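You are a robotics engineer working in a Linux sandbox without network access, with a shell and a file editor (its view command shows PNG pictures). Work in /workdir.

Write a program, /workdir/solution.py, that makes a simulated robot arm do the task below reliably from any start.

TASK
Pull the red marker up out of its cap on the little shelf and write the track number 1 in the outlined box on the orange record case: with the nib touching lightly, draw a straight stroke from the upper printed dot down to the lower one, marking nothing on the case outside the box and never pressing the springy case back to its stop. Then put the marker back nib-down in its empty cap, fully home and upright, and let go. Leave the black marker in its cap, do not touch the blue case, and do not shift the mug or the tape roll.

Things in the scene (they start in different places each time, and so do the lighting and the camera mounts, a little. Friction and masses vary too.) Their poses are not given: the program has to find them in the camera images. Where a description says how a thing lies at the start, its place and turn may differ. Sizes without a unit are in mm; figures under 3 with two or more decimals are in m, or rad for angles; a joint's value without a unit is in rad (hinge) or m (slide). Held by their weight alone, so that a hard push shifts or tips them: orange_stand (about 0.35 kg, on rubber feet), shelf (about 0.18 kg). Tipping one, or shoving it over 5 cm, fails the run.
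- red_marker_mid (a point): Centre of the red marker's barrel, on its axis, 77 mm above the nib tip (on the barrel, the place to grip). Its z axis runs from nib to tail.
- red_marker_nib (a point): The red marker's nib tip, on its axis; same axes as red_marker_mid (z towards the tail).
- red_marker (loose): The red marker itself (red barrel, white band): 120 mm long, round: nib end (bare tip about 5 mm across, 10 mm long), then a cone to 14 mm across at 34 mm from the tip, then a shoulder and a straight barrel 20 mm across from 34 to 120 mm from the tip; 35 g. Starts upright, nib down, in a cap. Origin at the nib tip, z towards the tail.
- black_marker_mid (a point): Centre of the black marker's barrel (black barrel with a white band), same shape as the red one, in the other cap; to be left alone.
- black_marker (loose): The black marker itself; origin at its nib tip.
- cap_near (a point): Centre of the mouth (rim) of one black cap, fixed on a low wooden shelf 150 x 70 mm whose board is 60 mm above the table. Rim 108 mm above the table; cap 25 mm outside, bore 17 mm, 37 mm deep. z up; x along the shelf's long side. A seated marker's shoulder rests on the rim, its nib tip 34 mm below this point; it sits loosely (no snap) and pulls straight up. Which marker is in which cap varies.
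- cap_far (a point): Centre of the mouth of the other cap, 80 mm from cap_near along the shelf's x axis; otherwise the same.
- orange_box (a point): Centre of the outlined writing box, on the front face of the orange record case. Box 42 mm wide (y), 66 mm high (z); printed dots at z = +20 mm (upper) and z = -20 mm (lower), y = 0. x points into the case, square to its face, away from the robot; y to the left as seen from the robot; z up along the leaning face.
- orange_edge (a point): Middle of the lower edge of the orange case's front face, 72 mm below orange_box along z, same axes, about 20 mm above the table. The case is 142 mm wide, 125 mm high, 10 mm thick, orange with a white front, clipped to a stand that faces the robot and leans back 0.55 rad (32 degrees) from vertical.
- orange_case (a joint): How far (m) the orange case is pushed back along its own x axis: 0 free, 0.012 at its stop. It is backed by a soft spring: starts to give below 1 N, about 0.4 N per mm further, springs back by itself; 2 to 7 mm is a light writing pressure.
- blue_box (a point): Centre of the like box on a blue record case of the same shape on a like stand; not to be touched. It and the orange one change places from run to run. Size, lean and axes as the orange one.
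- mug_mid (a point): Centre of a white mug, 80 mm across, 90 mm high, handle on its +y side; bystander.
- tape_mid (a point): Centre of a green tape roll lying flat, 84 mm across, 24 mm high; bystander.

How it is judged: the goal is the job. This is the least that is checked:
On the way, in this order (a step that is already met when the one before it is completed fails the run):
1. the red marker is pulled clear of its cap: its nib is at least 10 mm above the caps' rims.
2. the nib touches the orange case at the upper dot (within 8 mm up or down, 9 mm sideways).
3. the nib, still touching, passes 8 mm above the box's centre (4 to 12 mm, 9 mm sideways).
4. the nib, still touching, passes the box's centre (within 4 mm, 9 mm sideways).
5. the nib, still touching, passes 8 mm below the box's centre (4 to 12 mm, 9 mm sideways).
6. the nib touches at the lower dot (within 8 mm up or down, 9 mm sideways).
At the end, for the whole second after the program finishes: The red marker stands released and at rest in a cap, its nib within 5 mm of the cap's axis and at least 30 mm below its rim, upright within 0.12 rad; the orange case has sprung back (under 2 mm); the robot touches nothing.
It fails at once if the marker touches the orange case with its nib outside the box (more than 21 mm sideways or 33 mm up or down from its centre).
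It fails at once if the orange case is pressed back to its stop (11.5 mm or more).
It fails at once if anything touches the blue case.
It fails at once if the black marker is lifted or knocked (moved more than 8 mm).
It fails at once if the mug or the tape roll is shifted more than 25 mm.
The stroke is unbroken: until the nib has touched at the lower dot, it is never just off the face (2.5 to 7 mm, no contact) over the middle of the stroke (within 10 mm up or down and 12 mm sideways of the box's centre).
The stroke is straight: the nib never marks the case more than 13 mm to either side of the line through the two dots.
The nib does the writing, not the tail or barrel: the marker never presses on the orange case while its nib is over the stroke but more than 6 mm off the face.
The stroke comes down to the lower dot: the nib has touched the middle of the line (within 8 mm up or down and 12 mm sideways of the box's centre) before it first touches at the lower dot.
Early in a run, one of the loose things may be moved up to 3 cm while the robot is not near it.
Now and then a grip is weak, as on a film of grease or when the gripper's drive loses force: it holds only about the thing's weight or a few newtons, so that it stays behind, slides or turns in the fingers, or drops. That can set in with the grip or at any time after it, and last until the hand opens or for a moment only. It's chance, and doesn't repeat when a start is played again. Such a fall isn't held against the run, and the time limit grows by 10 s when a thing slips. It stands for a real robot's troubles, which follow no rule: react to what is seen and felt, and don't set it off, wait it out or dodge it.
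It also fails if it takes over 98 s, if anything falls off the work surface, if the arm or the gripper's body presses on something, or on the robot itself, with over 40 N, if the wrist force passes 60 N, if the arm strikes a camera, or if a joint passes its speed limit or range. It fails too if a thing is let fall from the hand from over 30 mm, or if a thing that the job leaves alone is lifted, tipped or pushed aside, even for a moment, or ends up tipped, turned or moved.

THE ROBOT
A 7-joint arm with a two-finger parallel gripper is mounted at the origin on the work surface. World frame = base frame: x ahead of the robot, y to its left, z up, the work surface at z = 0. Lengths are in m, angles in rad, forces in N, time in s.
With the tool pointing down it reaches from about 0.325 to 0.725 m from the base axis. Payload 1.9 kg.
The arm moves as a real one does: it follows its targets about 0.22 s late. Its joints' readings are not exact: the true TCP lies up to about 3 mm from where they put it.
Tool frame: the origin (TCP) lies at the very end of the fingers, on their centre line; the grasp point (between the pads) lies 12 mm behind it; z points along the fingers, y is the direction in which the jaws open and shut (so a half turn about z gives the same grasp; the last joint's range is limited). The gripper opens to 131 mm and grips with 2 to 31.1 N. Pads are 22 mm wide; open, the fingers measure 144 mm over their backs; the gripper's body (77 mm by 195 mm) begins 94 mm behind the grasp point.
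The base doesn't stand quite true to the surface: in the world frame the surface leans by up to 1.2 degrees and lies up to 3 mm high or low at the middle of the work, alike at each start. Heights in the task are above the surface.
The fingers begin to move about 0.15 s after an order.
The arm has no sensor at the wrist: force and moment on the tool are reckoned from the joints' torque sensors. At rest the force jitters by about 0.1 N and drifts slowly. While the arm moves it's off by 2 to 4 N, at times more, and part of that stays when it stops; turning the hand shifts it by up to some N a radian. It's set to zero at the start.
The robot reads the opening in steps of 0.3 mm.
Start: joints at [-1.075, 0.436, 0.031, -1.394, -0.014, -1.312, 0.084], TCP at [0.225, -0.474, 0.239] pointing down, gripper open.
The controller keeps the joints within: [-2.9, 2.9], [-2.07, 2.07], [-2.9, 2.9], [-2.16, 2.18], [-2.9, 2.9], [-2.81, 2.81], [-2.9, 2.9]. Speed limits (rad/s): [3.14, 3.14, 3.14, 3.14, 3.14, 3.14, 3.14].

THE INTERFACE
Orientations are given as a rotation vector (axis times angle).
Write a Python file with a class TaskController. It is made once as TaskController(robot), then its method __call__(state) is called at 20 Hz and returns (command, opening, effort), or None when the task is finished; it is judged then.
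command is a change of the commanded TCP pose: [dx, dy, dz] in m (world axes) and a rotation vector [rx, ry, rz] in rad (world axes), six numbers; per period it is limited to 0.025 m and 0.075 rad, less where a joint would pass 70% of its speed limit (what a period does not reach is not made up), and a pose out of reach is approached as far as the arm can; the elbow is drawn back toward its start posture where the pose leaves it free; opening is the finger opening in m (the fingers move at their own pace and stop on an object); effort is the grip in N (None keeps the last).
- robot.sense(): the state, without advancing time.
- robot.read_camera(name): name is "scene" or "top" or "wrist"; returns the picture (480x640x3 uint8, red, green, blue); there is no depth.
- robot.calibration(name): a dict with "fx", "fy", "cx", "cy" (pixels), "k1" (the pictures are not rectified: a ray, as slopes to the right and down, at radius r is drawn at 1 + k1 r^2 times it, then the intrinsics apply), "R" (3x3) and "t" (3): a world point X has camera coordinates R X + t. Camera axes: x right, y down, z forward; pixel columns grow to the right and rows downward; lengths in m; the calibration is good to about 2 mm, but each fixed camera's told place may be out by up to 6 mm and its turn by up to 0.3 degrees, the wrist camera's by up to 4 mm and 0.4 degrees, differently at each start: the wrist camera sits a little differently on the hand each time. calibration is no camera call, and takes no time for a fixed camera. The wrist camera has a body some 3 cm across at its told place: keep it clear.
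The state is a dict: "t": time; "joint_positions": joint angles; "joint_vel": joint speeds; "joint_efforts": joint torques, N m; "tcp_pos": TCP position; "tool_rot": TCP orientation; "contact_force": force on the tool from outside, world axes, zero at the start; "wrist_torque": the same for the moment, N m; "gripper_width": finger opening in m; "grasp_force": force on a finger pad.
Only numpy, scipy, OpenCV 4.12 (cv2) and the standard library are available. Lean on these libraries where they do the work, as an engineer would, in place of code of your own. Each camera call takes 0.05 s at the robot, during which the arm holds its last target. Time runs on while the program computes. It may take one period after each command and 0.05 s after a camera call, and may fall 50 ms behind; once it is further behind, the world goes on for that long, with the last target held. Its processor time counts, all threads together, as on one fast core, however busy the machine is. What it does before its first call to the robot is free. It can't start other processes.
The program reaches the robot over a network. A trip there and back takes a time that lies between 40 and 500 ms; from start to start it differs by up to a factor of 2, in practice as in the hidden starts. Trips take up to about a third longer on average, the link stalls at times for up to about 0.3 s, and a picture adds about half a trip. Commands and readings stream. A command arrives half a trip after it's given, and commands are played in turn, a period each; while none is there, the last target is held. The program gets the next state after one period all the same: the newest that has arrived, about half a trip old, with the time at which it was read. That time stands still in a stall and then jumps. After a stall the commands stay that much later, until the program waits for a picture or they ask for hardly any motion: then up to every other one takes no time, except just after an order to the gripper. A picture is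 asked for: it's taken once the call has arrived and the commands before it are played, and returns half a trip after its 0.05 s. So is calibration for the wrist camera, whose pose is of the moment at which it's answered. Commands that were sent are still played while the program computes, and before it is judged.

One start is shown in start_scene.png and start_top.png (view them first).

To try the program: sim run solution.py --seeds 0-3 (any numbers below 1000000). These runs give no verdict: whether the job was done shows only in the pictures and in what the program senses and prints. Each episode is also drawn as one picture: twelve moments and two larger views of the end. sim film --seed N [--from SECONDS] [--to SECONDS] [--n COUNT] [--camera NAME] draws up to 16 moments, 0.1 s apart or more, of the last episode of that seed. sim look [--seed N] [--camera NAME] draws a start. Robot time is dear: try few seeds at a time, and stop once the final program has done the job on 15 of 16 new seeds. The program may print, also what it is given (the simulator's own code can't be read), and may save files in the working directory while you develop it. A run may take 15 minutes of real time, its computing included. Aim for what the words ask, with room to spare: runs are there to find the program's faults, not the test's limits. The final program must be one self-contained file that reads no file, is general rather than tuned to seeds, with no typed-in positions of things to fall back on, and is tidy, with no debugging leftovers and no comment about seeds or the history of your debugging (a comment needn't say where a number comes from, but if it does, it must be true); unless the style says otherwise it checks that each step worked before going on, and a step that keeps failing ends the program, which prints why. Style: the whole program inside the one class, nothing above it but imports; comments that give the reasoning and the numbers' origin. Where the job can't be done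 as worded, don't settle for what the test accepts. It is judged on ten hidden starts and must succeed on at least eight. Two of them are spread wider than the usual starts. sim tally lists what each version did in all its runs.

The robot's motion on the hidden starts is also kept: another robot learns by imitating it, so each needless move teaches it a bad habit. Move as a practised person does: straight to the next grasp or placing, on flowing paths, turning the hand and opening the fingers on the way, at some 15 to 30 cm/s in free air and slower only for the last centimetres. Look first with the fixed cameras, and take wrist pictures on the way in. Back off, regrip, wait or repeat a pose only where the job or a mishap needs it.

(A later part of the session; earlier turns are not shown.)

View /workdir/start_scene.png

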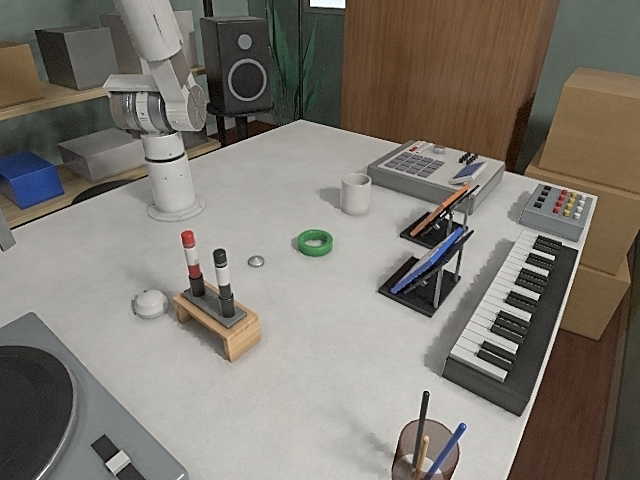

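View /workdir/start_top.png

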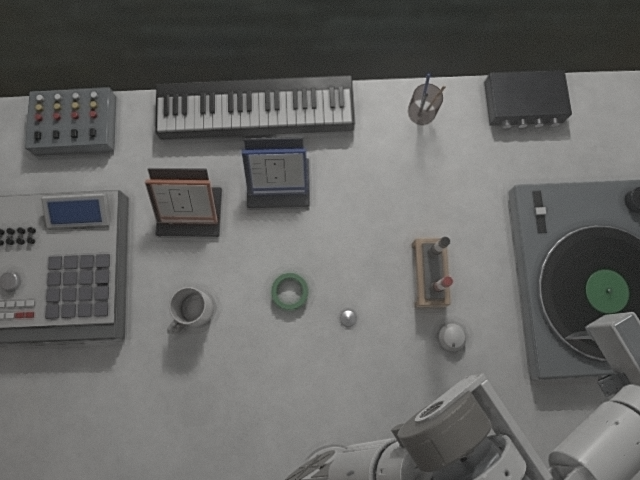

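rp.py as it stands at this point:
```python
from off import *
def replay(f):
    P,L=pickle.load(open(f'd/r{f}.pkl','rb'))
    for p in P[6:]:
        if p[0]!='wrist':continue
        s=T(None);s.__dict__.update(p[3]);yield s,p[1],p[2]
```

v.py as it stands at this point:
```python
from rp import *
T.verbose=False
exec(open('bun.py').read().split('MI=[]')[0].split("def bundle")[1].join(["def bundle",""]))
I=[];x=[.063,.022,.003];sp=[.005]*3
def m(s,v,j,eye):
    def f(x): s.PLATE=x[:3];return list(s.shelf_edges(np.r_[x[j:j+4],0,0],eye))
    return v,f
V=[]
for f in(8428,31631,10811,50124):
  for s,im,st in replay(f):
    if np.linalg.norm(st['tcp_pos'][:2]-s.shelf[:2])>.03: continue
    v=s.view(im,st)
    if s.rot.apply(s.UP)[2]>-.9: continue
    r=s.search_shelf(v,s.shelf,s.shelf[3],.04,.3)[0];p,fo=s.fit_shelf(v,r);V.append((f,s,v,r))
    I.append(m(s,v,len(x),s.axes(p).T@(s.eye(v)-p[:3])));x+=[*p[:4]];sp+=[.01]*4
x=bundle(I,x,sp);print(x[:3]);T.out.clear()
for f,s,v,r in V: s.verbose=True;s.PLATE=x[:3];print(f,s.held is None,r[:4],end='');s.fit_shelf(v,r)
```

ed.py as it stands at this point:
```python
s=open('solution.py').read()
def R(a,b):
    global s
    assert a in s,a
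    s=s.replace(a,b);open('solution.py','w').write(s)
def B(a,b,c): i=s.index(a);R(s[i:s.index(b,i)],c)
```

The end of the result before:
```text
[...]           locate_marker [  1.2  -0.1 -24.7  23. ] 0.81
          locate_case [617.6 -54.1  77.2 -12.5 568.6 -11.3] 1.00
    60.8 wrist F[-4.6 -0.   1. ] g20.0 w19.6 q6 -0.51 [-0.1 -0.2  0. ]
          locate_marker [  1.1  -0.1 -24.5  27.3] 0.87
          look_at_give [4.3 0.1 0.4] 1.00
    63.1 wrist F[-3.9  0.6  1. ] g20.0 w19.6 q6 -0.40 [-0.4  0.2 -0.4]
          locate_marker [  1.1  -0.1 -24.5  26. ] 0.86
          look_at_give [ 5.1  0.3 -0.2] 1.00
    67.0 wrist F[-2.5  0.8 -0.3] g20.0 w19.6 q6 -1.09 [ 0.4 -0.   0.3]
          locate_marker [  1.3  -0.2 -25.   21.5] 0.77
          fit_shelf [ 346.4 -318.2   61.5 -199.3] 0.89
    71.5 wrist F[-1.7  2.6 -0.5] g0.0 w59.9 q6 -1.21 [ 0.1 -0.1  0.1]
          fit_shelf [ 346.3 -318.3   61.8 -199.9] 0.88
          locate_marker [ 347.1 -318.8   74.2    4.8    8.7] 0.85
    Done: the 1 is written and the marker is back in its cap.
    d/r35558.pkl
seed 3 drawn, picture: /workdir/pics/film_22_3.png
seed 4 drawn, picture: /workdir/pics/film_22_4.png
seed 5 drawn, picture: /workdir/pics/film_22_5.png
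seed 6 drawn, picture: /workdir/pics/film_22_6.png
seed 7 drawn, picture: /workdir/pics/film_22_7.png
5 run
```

```bash
cd /workdir; mkdir -p keep; cp d/r*.pkl keep/; cat > v.py <<'E'
from rp import *
o=[]
for f,ts in((10811,[9.8]),(30296,[12.8,22.7]),(52535,[12.9,16.6]),(35558,[14.0,21.5,40.1,46.8])):
    P,L=pickle.load(open(f'd/r{f}.pkl','rb'))
    o+=[p[1][...,::-1] for p in P if p[0]!='cal' and any(abs(p[2]['t']-t)<.07 for t in ts)]
sheet(o,3)
E
python3 v.py
```

View /workdir/d/z.png

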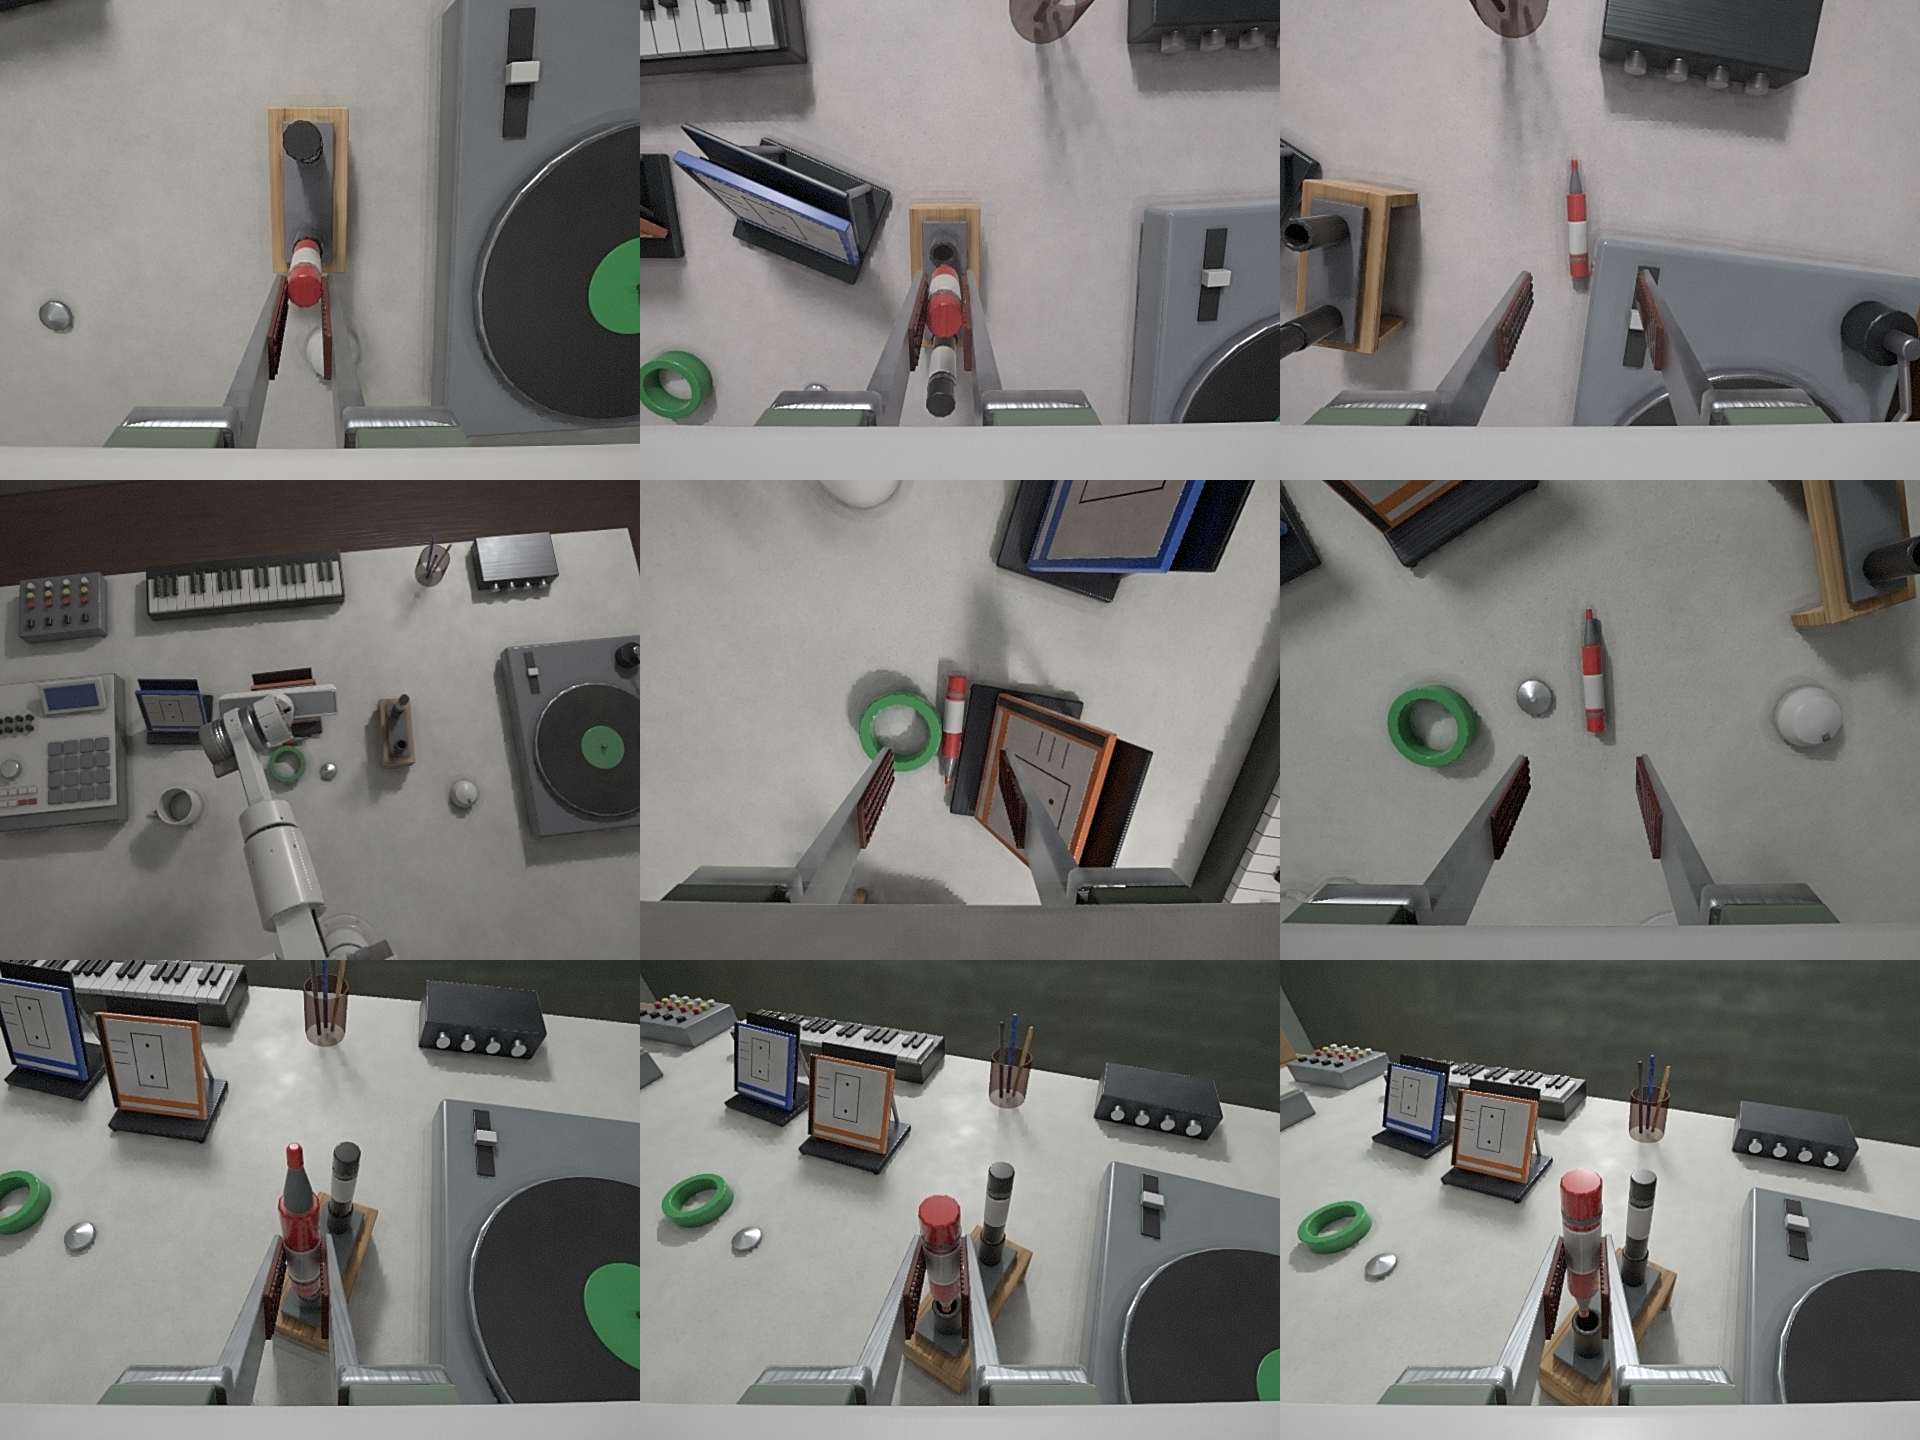

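```bash
cd /workdir; python3 - <<'E'
from ed import *
B("    def aim_at_cap","    def upright_hand",'''    def aim_at_cap(self, via):
        """Brings the nib over the cap and looks. Returns the hand's turn that holds the marker upright."""
        rot = self.upright_hand()
        for _ in range(self.TRIES):
            # High enough to clear the rim even if the marker has slid to the fingertips on the way.
            hover = self.tcp_for(self.seat_point() + (self.SHOULDER + 0.02) * self.UP, rot)
            hover[2] = max(hover[2], self.RIM_Z + self.TAIL)
            if via:
                yield from self.glide([*via, np.r_[hover[:2], self.carry_height(rot)], hover], rot,
                                      turn_after=0.6 * np.linalg.norm(via[0] - self.pos), turn_before=0.03)
            else:
                yield from self.glide([hover], rot)
            view = yield from self.look()
            # The cap is taken to be where the marker came out, unless the shelf is seen to have
            # moved. Its outline can be told only from above.
            if self.rot.apply(self.UP)[2] < -0.99:
                self.locate_shelf(view)
            via, before, rot = [], rot, self.upright_hand()
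            if (rot * before.inv()).magnitude() < 0.15:   # small enough to put right on the way down
                return rot
        raise self.Failed("the marker keeps turning in the fingers")

''')
R("rot, speed=0.07, creep=0.012, stop=blocked)","rot, speed=0.12, creep=0.02,\n                                  turn_before=self.SHOULDER, stop=blocked)")
R("mouth = seated + (self.SHOULDER + 0.008)","mouth = seated + (self.SHOULDER + 0.016)")
B("    def carry_height","    def wrist(",'''    def carry_height(self, rot):
        """The TCP's height on the way, with 15 mm added for the corners that the path cuts.

        Where the way to the case leads over the black marker, the red one gets room to slide too.
        """
        way = (self.case - self.shelf)[:2]
        over_black = self.axes(self.shelf)[:2, 0] @ way > np.cos(0.6) * np.linalg.norm(way)
        hang = max(-rot.apply(self.held[0])[2], 0.09 if over_black else 0.0)
        return self.CLEAR_Z + 0.015 + hang

''')
R("for along in (self.MIDDLE, self.MIDDLE + 0.015):","for along in self.MIDDLE + np.array([0.0, 0.015, 0.03]):")
R("obstacles) > 0.006","obstacles) > 0.003");R("self.opening = 0.04\n","self.opening = 0.034   # narrow, to fit in beside other things\n");R("[0.012, 0.028, 0.053]","[0.012, 0.024, 0.053]")
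R("np.linspace(-0.06, 0.06, 13), across, [0.01])","np.linspace(-0.06, 0.06, 13), across, [0.012])")
R('''        """The visible rims of shoulder, band and tail, and the sides of the red barrel."""''','''        """The visible rims of shoulder, band and tail, and the barrel's sides unless the pads cover them."""''')
R("        for sign in (-1, 1):\n            outward","        for sign in (-1, 1) if self.held is None else ():\n            outward")
B("    def locate_marker","    def locate_standing",'''    def locate_marker(self, view, pose_of, groups, spread):
        """(nib, axis), or None. Each group's best option by colour is fitted to edges, until one fits well."""
        best, most = None, 0.5
        for options in groups:
            scores = self.marker_score(view, *pose_of(options))
            if scores.max(initial=0) < 0.55:
                continue
            x, found = self.fit(view, lambda y: self.marker_edges(view, *pose_of(y)), options[scores.argmax()],
                                spread, (5, 3, 2))
            if found > most:
                best, most = pose_of(x), found
            if most > 0.9:
                break
        return best

''')
R("pose_of, options, [0.004, 0.004, 0.001","pose_of, [options], [0.004, 0.004, 0.001")
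B("        for options in (last[None]","    def locate_lying",'''        found = self.locate_marker(view, pose_of, [last[None], last + slips], [0.003, 0.001, 0.004, 0.1])
        if found is None:
            print("The marker cannot be made out in the hand: going by its last known place.")
        self.held = found or self.held

''')
B("        options = [np.r_[spot, 0, 0]","0.1, 0.02])",'''        options = np.reshape([np.r_[spot, 0, 0] + ring for spot in spots if 0.2 < np.hypot(*spot[:2]) < 0.9], (-1, 5))
        # By colour alone the marker looks much the same end for end, so the edges decide between
        # the four quarters of the compass.
        quarters = [options[options[:, 3] // (np.pi / 2) == i] for i in range(4)]
        return self.locate_marker(view, pose_of, quarters, [0.005, 0.005, 0.002, ''')
R("0.002, 0.1, 0.02])","0.002, 0.1, 0.01])")
E
cat > v.py <<'E'
from rp import *
T.verbose=False
class U(T):
    def fit(s,*a):
        x,f=super().fit(*a);print('  ',np.round(x*1e3,1),round(f,2),end='');return x,f
for f in(8428,31631,10811,30296,52535,13067,35558):
  P,L=pickle.load(open(f'd/r{f}.pkl','rb'));cal={p[1]:p[2] for p in P if p[0]=='cal'};fall=False
  for p in P[6:]:
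    if p[0]=='cal':continue
    s=U(None);s.__dict__.update(p[3]);t=time.time()
    if s.held is None and p[0]=='wrist' and not fall: continue
    print(f,'%.1f'%p[2]['t'],p[0],end='')
    if p[0]!='wrist':
        v=s.prepare(p[1],cal[p[0]]);s.locate_lying(v);fall=True
        if p[0]=='top':top=v
    else:
        v=s.view(p[1],p[2])
        if fall:
            fall=False;n,a=s.locate_lying(v);m=n+.077*a;n[2]+=max(0,s.table_height(m)+.01-m[2])
            try: g,r=s.plan_table_grasp(n,a,s.obstacles(top));print(' PLAN',g,r.as_euler('ZYX'),end='')
            except Exception as e: print(e,end='')
    print(' %dms'%((time.time()-t)*1e3))
E
python3 v.py
```

```text
8428 11.9 top   [ 317.2  108.6    9.8 1543.9   -2.2] 0.98 69ms
8428 15.6 wrist   [ 310.3  103.3    6.1 1541.6   -5.7] 0.99 PLAN [0.3103 0.103  0.007 ] [1.5416 0.65   3.1416] 95ms
8428 22.7 wrist   [ -0.8   0.3  -4.8 919.8] 0.83   [ -0.6   0.3  -5.1 917.1] 0.85 70ms
8428 35.8 wrist   [  0.4   0.3 -23.6  18.8] 0.92 28ms
8428 37.9 wrist   [  0.5   0.3 -24.   82.3] 0.99 29ms
8428 42.1 wrist   [  0.4   0.3 -23.8  73.9] 0.98 27ms
8428 52.7 wrist   [  1.1   0.3 -24.5  18.9] 0.93 29ms
8428 54.9 wrist   [  1.3   0.4 -24.9  28.3] 0.97 29ms
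8428 57.2 wrist   [  1.3   0.4 -24.9  24.1] 0.98 25ms
8428 61.5 wrist   [  1.1   0.4 -24.6  18.8] 0.99 25ms
31631 10.1 wrist   [  0.9   0.2 -24.3  21.8] 0.83   [  0.8   0.2 -24.1  20.3] 0.84 76ms
31631 12.2 wrist   [  1.1   0.1 -24.3  30.2] 0.91 39ms
31631 14.5 wrist   [  2.1   0.3 -23.8 143.4] 0.91 26ms
31631 18.1 wrist   [  2.3   0.3 -24.1 140.6] 0.93 49ms
31631 27.7 wrist   [  0.6   0.2 -22.6 -12.1] 0.83   [  0.6   0.2 -22.6 -12.1] 0.83 65ms
31631 29.7 wrist   [  0.3   0.2 -22.4  88.5] 0.85   [  0.2   0.2 -22.2  87.1] 0.84 65ms
31631 33.3 wrist   [  0.5   0.3 -22.6  89.8] 0.81   [  0.5   0.3 -22.6  89.8] 0.81 119ms
31631 42.9 wrist   [  1.    0.1 -23.8  23.8] 0.73   [  1.    0.1 -23.7  23.7] 0.74 126ms
31631 44.9 wrist   [  0.9   0.2 -23.3  28.9] 0.89   [  0.9   0.2 -23.3  28.9] 0.89 111ms
31631 47.2 wrist   [  1.1   0.1 -23.7  29.8] 0.9   [  1.    0.1 -23.4  28.5] 0.88 111ms
31631 50.8 wrist   [  1.3   0.1 -24.   24.3] 0.85   [  1.3   0.1 -24.   24.1] 0.88 115ms
10811 9.8 wrist   [-0.  -0.  39.9 17.7] 0.94 50ms
10811 20.5 wrist   [  1.1   0.3 -24.6  21.9] 0.88   [  1.    0.3 -24.5  21.1] 0.89 64ms
10811 22.4 wrist   [  1.    0.3 -24.4  26.8] 0.99 24ms
10811 24.6 wrist   [  1.1   0.3 -24.7  23.6] 0.98 28ms
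10811 28.5 wrist   [  1.    0.2 -24.4  18.6] 0.95 28ms
30296 12.8 wrist   [  0.1   1.1 -22.3 -43. ] 0.24   [-14.5   0.1  21.6  92.8] 0.69 70ms
30296 20.1 top   [ 623.6 -428.     9.2  172.9   -4.6] 0.95 33ms
30296 22.7 wrist   [ 630.2 -428.3    7.3  175.    33.2] 0.59   [ 630.9 -428.2    8.4 3328.1    8. ] 0.9 PLAN [ 0.6311 -0.4281  0.0081] [ 0.1865 -0.65    3.1416] 98ms
52535 9.7 wrist   [  0.9   0.4 -24.1  16. ] 0.91 45ms
52535 11.1 scene 10ms
52535 12.9 top 9ms
52535 13.3 scene   [ 472.9  107.8    9.4 1640.2   10. ] 0.89   [ 471.1  113.6    7.6 4825.5   24.1] 0.77   [ 471.4  113.2    7.8 4828.7   24.9] 0.77 143ms
52535 16.6 wrist   [ 474.1  106.4    2.7 1651.    -3.5] 0.97the fallen marker lies where the hand cannot take it safely 68ms
13067 12.6 wrist   [  0.4   0.1 -21.8  15.2] 0.89   [  0.4   0.1 -21.8  15.2] 0.89 78ms
13067 15.1 wrist   [  0.5   0.1 -22.   21.4] 0.91 35ms
13067 17.6 wrist   [  0.4   0.1 -21.7  22.1] 0.9   [  0.4   0.1 -21.6  21.4] 0.9 80ms
13067 23.1 wrist   [  0.8   0.1 -22.2  22.6] 0.77   [ -1.2   0.2 -17.5   7.7] 0.61 79ms
35558 9.6 scene   [ 357.1  -67.7    7.9 5804.1   13.1] 0.73 49ms
35558 10.4 top 8ms
35558 10.9 scene   [ 356.9  -67.8    7.8 5809.8   12.1] 0.75 51ms
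35558 14.0 wrist   [296.1 -69.2   9.3 231.    0. ] 0.17   [ 364.   -76.6    9.5 2695.8    5.3] 0.92the fallen marker lies where the hand cannot take it safely 123ms
35558 21.5 wrist   [-18.2  -0.2  26.1 876.3] 0.41The marker cannot be made out in the hand: going by its last known place.
 47ms
35558 23.2 wrist   [-20.6   0.   31.5 895.7] 0.47   [ -7.6   0.1   7.9 869.5] 0.4The marker cannot be made out in the hand: going by its last known place.
 72ms
35558 28.8 top 8ms
35558 29.3 scene   [ 211.8 -296.4    9.6  381.5  -10.2] 0.61   [ 214.5 -294.4   10.  3571.2   27.2] 0.6 64ms
35558 31.6 wrist   [ 220.9 -303.7   10.1  400.5   -8.4] 0.99 PLAN [ 0.2207 -0.3038  0.01  ] [0.4005 0.65   3.1416] 60ms
35558 40.1 wrist   [  -6.6   -0.6    8.9 1003.9] 0.58   [ -1.4   0.1  -5.  929.3] 0.92 64ms
35558 42.9 wrist   [ -3.4  -0.2   4.7 965. ] 0.28   [ -16.4   -1.6   40.3 1191.1] 0.5The marker cannot be made out in the hand: going by its last known place.
 85ms
35558 45.0 wrist   [   7.5    0.7   -6.4 1081. ] 0.82 40ms
35558 46.8 wrist   [   8.1    0.7   -7.8 1069.4] 0.85   [  -5.3   -1.2   19.  1143.4] 0.44 60ms
35558 58.8 wrist   [  1.2  -0.1 -24.8  22.7] 0.92 23ms
35558 60.8 wrist   [  1.1  -0.1 -24.5  27.3] 0.97 24ms
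35558 63.1 wrist   [  1.1  -0.  -24.5  25.9] 0.93 23ms
35558 67.0 wrist   [  1.1  -0.1 -24.4  17.9] 0.9   [  1.   -0.1 -24.2  16.5] 0.9 58ms
```

```bash
cd /workdir; python3 - <<'E'
from ed import *
R("            if found > most:\n","            if found > most + 0.03:   # a later group must be clearly better\n")
R("best, most = None, 0.5","best, most = None, 0.48")
R("0.39 < np.linalg.norm(wrist)","0.378 < np.linalg.norm(wrist)")
R("(0.65, 0.45, 0.25, 0.0)","(0.65, 0.45, 0.25, 0.0, -0.1)")
R("        self.shelf = self.case = None ","        self.top = None                       # latest view from above\n        self.shelf = self.case = None ")
R('''        tail = self.find_marker_tail(top, scene)
''','''        self.top = top
        tail = self.find_marker_tail(top, scene)
''')
R("standing = np.vstack([self.shelf_points(), self.stand_points(self.case)])","things = self.obstacles()");R("self.room(low, rot, standing)","self.room(low, rot, things)")
R("top, (nib, axis) = yield","nib, axis = yield");R("self.obstacles(top)","self.obstacles()")
R('''            top = self.fixed_view("top")
            lying = self.locate_lying(top)''','''            self.top = self.fixed_view("top")
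            lying = self.locate_lying(self.top)''');R("return top, lying","return lying")
R('''    def obstacles(self, top):
        """Points on the shelf, both cases and the tape roll."""
''','''    def obstacles(self):
        """Points on the shelf, both cases and the tape roll."""
        top = self.top
''')
R('''            self.written = give > 0.001 and np.hypot(side, height + self.DOT) < 0.006
''','''            miss = np.hypot(side, height + self.DOT)
            self.written = give > 0.001 and miss < 0.006
            print(f"The stroke ended {miss * 1e3:.1f} mm from the lower dot, the case giving {give * 1e3:.1f} mm.")
''')
E
(cat solution.py wrap.txt hook.txt; echo "import collections;MODE=collections.defaultdict(str,{30296:'slide'})") > dev.py; sim run dev.py --seeds 4,10,11,12 | grep -v "calibrate"
```

```text
seed 4: ran (34.09 s, 0.25 s of it while the program computed)
  peaks (forces smoothed over 0.04 s; joint_speed as a share of its limit): {'wrist_N': 2.2, 'joint_speed': 0.32}
  printed:
    4.8 wrist F[ 3.9 -0.5  0.2] g0.0 w59.9 q6 -1.49 [ 0.3 -2.8  2.2]
          fit_shelf [  618.9  -223.     59.1 -3188.7] 0.82
          locate_marker [ 620.9 -223.    71.5    7.1    7.5] 0.88
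    The grip has weakened: the marker goes back for a new one.
    11.2 wrist F[ 3.2 -0.3  0.9] g28.0 w19.3 q6 -1.53 [ 0.  -0.1  0.1]
          locate_marker [ -1.5   1.2 -19.   54.2] 0.38
          locate_marker [-14.1   0.2  25.6 102. ] 0.94
          fit_shelf [  618.6  -222.8    55.7 -3192.2] 1.00
    14.9 wrist F[ 4.8 -0.1 -0.3] g0.0 w59.9 q6 -1.51 [ 0.   0.2 -0.1]
          fit_shelf [  619.1  -223.1    59.6 -3191.4] 0.82
          locate_marker [ 620.9 -222.5   70.9    6.2    5.5] 0.87
    20.5 wrist F[3.2 0.5 0.3] g20.0 w19.6 q6 -0.58 [-0.1 -0.1  0. ]
          locate_marker [  0.5   0.1 -22.5  16. ] 0.97
          locate_case [679.1 159.3  75.  -68.2 571.  -10.3] 1.00
    22.5 wrist F[1.2 1.3 2.3] g20.0 w19.6 q6 -0.53 [-0.   0.4  0. ]
          locate_marker [  0.7   0.1 -22.9  26.4] 1.00
          look_at_give [ 3.7 -0.1  0.6] 1.00
    24.6 wrist F[ 0.7 -0.2  2.4] g20.0 w19.6 q6 -0.41 [-0.4 -0.5 -0.4]
          locate_marker [  0.7   0.1 -22.8  22.8] 1.00
          look_at_give [4.4 0.1 0.3] 1.00
    The stroke ended 0.8 mm from the lower dot, the case giving 4.4 mm.
    28.3 wrist F[ 4.1 -1.2  0.3] g20.0 w19.6 q6 -1.49 [0.5 0.1 0.3]
          locate_marker [  0.7   0.1 -22.9  18.4] 0.97
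          fit_shelf [  618.7  -223.     56.1 -3189.6] 1.00
    32.6 wrist F[ 3.1 -1.6 -0.8] g0.0 w59.9 q6 -1.51 [-0.   0.   0.1]
          fit_shelf [  619.1  -223.1    59.8 -3190.8] 0.83
          locate_marker [ 620.6 -222.8   70.7    5.6    7. ] 0.86
    Done: the 1 is written and the marker is back in its cap.
    d/r30296.pkl
seed 10: ran (29.67 s, 0.24 s of it while the program computed)
  peaks (forces smoothed over 0.04 s; joint_speed as a share of its limit): {'wrist_N': 2.06, 'joint_speed': 0.29}
  printed:
    6.0 wrist F[-1.  -2.2 -0.8] g0.0 w59.9 q6 -1.29 [ 0.4 -2.7  2.2]
          fit_shelf [ 458.  -283.5   62.5 3205.4] 0.83
          locate_marker [ 459.7 -283.3   74.7    6.3    3. ] 0.88
    13.0 wrist F[ 1.  -1.9 -0.2] g20.0 w19.6 q6 -0.60 [-0.1  0.  -0. ]
          locate_marker [  0.3   0.2 -21.7  15.8] 0.97
          locate_case [659.8 219.8  75.4 -42.1 571.2  -8.2] 1.00
    15.4 wrist F[-1.7 -0.4 -0.1] g20.0 w19.6 q6 -0.50 [0.  0.  0.1]
          locate_marker [  0.6   0.3 -22.3  23.4] 1.00
          look_at_give [3.8 0.  0.1] 1.00
    17.9 wrist F[-1.3 -2.   0.6] g20.0 w19.6 q6 -0.39 [-0.3 -0.2 -0.3]
          locate_marker [  0.5   0.3 -22.1  23.6] 1.00
          look_at_give [4.3 0.3 0.4] 1.00
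    The stroke ended 0.6 mm from the lower dot, the case giving 4.3 mm.
    22.8 wrist F[ 0.3 -2.6  0.2] g20.0 w19.6 q6 -1.28 [0.3 0.1 0.3]
          locate_marker [  0.8   0.3 -22.9  19. ] 0.95
          fit_shelf [ 457.6 -283.2   59.  3207.4] 1.00
    27.9 wrist F[-0.  -2.2 -0.7] g0.0 w59.9 q6 -1.29 [ 0.3 -0.1  0.2]
          fit_shelf [ 458.6 -283.5   63.4 3205.1] 0.82
          locate_marker [ 459.8 -282.9   74.2    4.     2.4] 0.84
    Done: the 1 is written and the marker is back in its cap.
    d/r21185.pkl
seed 11: ran (44.38 s, 0.3 s of it while the program computed)
  peaks (forces smoothed over 0.04 s; joint_speed as a share of its limit): {'wrist_N': 5.52, 'joint_speed': 0.32}
  printed:
    5.0 wrist F[2.  0.3 1.4] g0.0 w59.9 q6 -1.22 [ 0.4 -2.8  2.2]
          fit_shelf [  436.5  -220.5    61.6 -3006.2] 0.85
          locate_marker [ 438.4 -220.7   73.9    5.5    9.8] 0.88
    The grip has weakened: the marker goes back for a new one.
    9.0 wrist F[ 2.3 -0.6 -0.4] g28.0 w19.3 q6 -1.25 [-0.   0.   0.3]
          locate_marker [  1.1   0.2 -21.7  19.3] 0.91
          fit_shelf [  436.2  -220.6    59.5 -3007.6] 1.00
    13.5 wrist F[ 2.3  1.  -1.2] g0.0 w59.9 q6 -1.23 [ 0.  -0.  -0.3]
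          fit_shelf [  436.7  -220.8    62.5 -3007.6] 0.83
          locate_marker [ 437.9 -221.2   73.6    5.1    7.9] 0.88
    The grip has weakened: the marker goes back for a new one.
    19.3 wrist F[2.2 1.1 0.8] g28.0 w19.3 q6 -1.25 [-0.  -0.  -0.1]
          locate_marker [  0.3   0.2 -18.4  14.8] 0.93
          fit_shelf [  436.   -220.6    59.3 -3008.9] 1.00
    23.8 wrist F[ 2.1 -0.3 -0.2] g0.0 w59.9 q6 -1.23 [-0.   0.   0.1]
          fit_shelf [  436.8  -220.5    62.7 -3006.9] 0.85
          locate_marker [ 437.6 -221.6   73.3    3.     8.4] 0.87
    29.7 wrist F[-0.4 -0.3  2. ] g20.0 w19.6 q6 -0.75 [-0. -0.  0.]
          locate_marker [  1.    0.2 -24.2  27.7] 0.95
          locate_case [545.2 222.7  76.2 -92.7 573.6 -14.5] 1.00
    31.7 wrist F[-1.8  0.8  3.2] g20.0 w19.6 q6 -0.66 [0.  0.  0.1]
          locate_marker [  1.1   0.1 -24.   31.5] 0.97
          look_at_give [ 5.3 -0.   0.6] 1.00
    33.8 wrist F[-1.4  0.8  2.6] g20.0 w19.6 q6 -0.55 [-0.4 -0.2 -0.4]
          locate_marker [  1.1   0.1 -24.1  31.2] 0.99
          look_at_give [5.7 0.3 0.9] 1.00
    The stroke ended 0.8 mm from the lower dot, the case giving 5.7 mm.
    38.3 wrist F[2.  1.6 0.7] g20.0 w19.6 q6 -1.22 [0.4 0.1 0.3]
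          locate_marker [  1.    0.2 -24.1  22.3] 0.93
          fit_shelf [  435.5  -220.5    58.8 -3003.5] 1.00
    42.9 wrist F[2.4 0.7 0.7] g0.0 w59.9 q6 -1.23 [ 0.2 -0.   0.1]
          fit_shelf [  436.3  -220.6    62.5 -3007. ] 0.84
          locate_marker [ 437.5 -221.7   73.     0.8    8.1] 0.89
    Done: the 1 is written and the marker is back in its cap.
    d/r12784.pkl
seed 12: ran (26.83 s, 0.35 s of it while the program computed)
  peaks (forces smoothed over 0.04 s; joint_speed as a share of its limit): {'wrist_N': 6.61, 'joint_speed': 0.36}
  printed:
    5.5 wrist F[-1.7  0.  -0.2] g0.0 w59.9 q6 -1.19 [ 0.5 -2.8  2.2]
          fit_shelf [ 372.6 -262.1   60.2 -313.5] 0.87
          locate_marker [ 374.1 -262.8   74.1    4.4    7.8] 0.88
    11.4 wrist F[-0.4 -1.6 -0.1] g20.0 w19.6 q6 -0.53 [-0.   0.1  0.1]
          locate_marker [  1.4   0.3 -24.5  20.2] 0.92
          locate_case [648.7 -36.6  77.1 -27.8 568.6  -8. ] 0.99
    13.7 wrist F[-3.3  0.5  1.2] g20.0 w19.6 q6 -0.45 [-0.  -0.1  0. ]
          locate_marker [  1.3   0.3 -24.1  19.7] 0.85
          locate_marker [  1.3   0.3 -24.1  19.7] 0.84
          look_at_give [ 4.5 -0.1 -0. ] 1.00
    16.1 wrist F[-2.2 -0.3  1.3] g20.0 w19.6 q6 -0.34 [-0.4  0.1 -0.4]
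          locate_marker [  1.2   0.3 -24.   19. ] 0.88
          locate_marker [  1.2   0.3 -24.   18.5] 0.89
          look_at_give [ 5.2 -0.1  0.1] 1.00
    The stroke ended 0.9 mm from the lower dot, the case giving 5.2 mm.
    20.1 wrist F[-0.2  0.8  0.8] g20.0 w19.6 q6 -1.20 [ 0.4 -0.   0.4]
          locate_marker [  1.5   0.4 -24.7  22.8] 0.93
          fit_shelf [ 372.8 -262.    60.9 -312.5] 0.97
    25.3 wrist F[-0.4 -0.4 -0.1] g0.0 w59.9 q6 -1.20 [ 0.2 -0.1  0.2]
          fit_shelf [ 372.8 -262.2   60.8 -312.4] 0.89
          locate_marker [ 374.3 -262.5   74.1    4.     9.6] 0.88
    Done: the 1 is written and the marker is back in its cap.
    d/r40255.pkl
seed 4 drawn, picture: /workdir/pics/film_26_4.png
seed 10 drawn, picture: /workdir/pics/film_26_10.png
seed 11 drawn, picture: /workdir/pics/film_26_11.png
seed 12 drawn, picture: /workdir/pics/film_26_12.png
4 run
```

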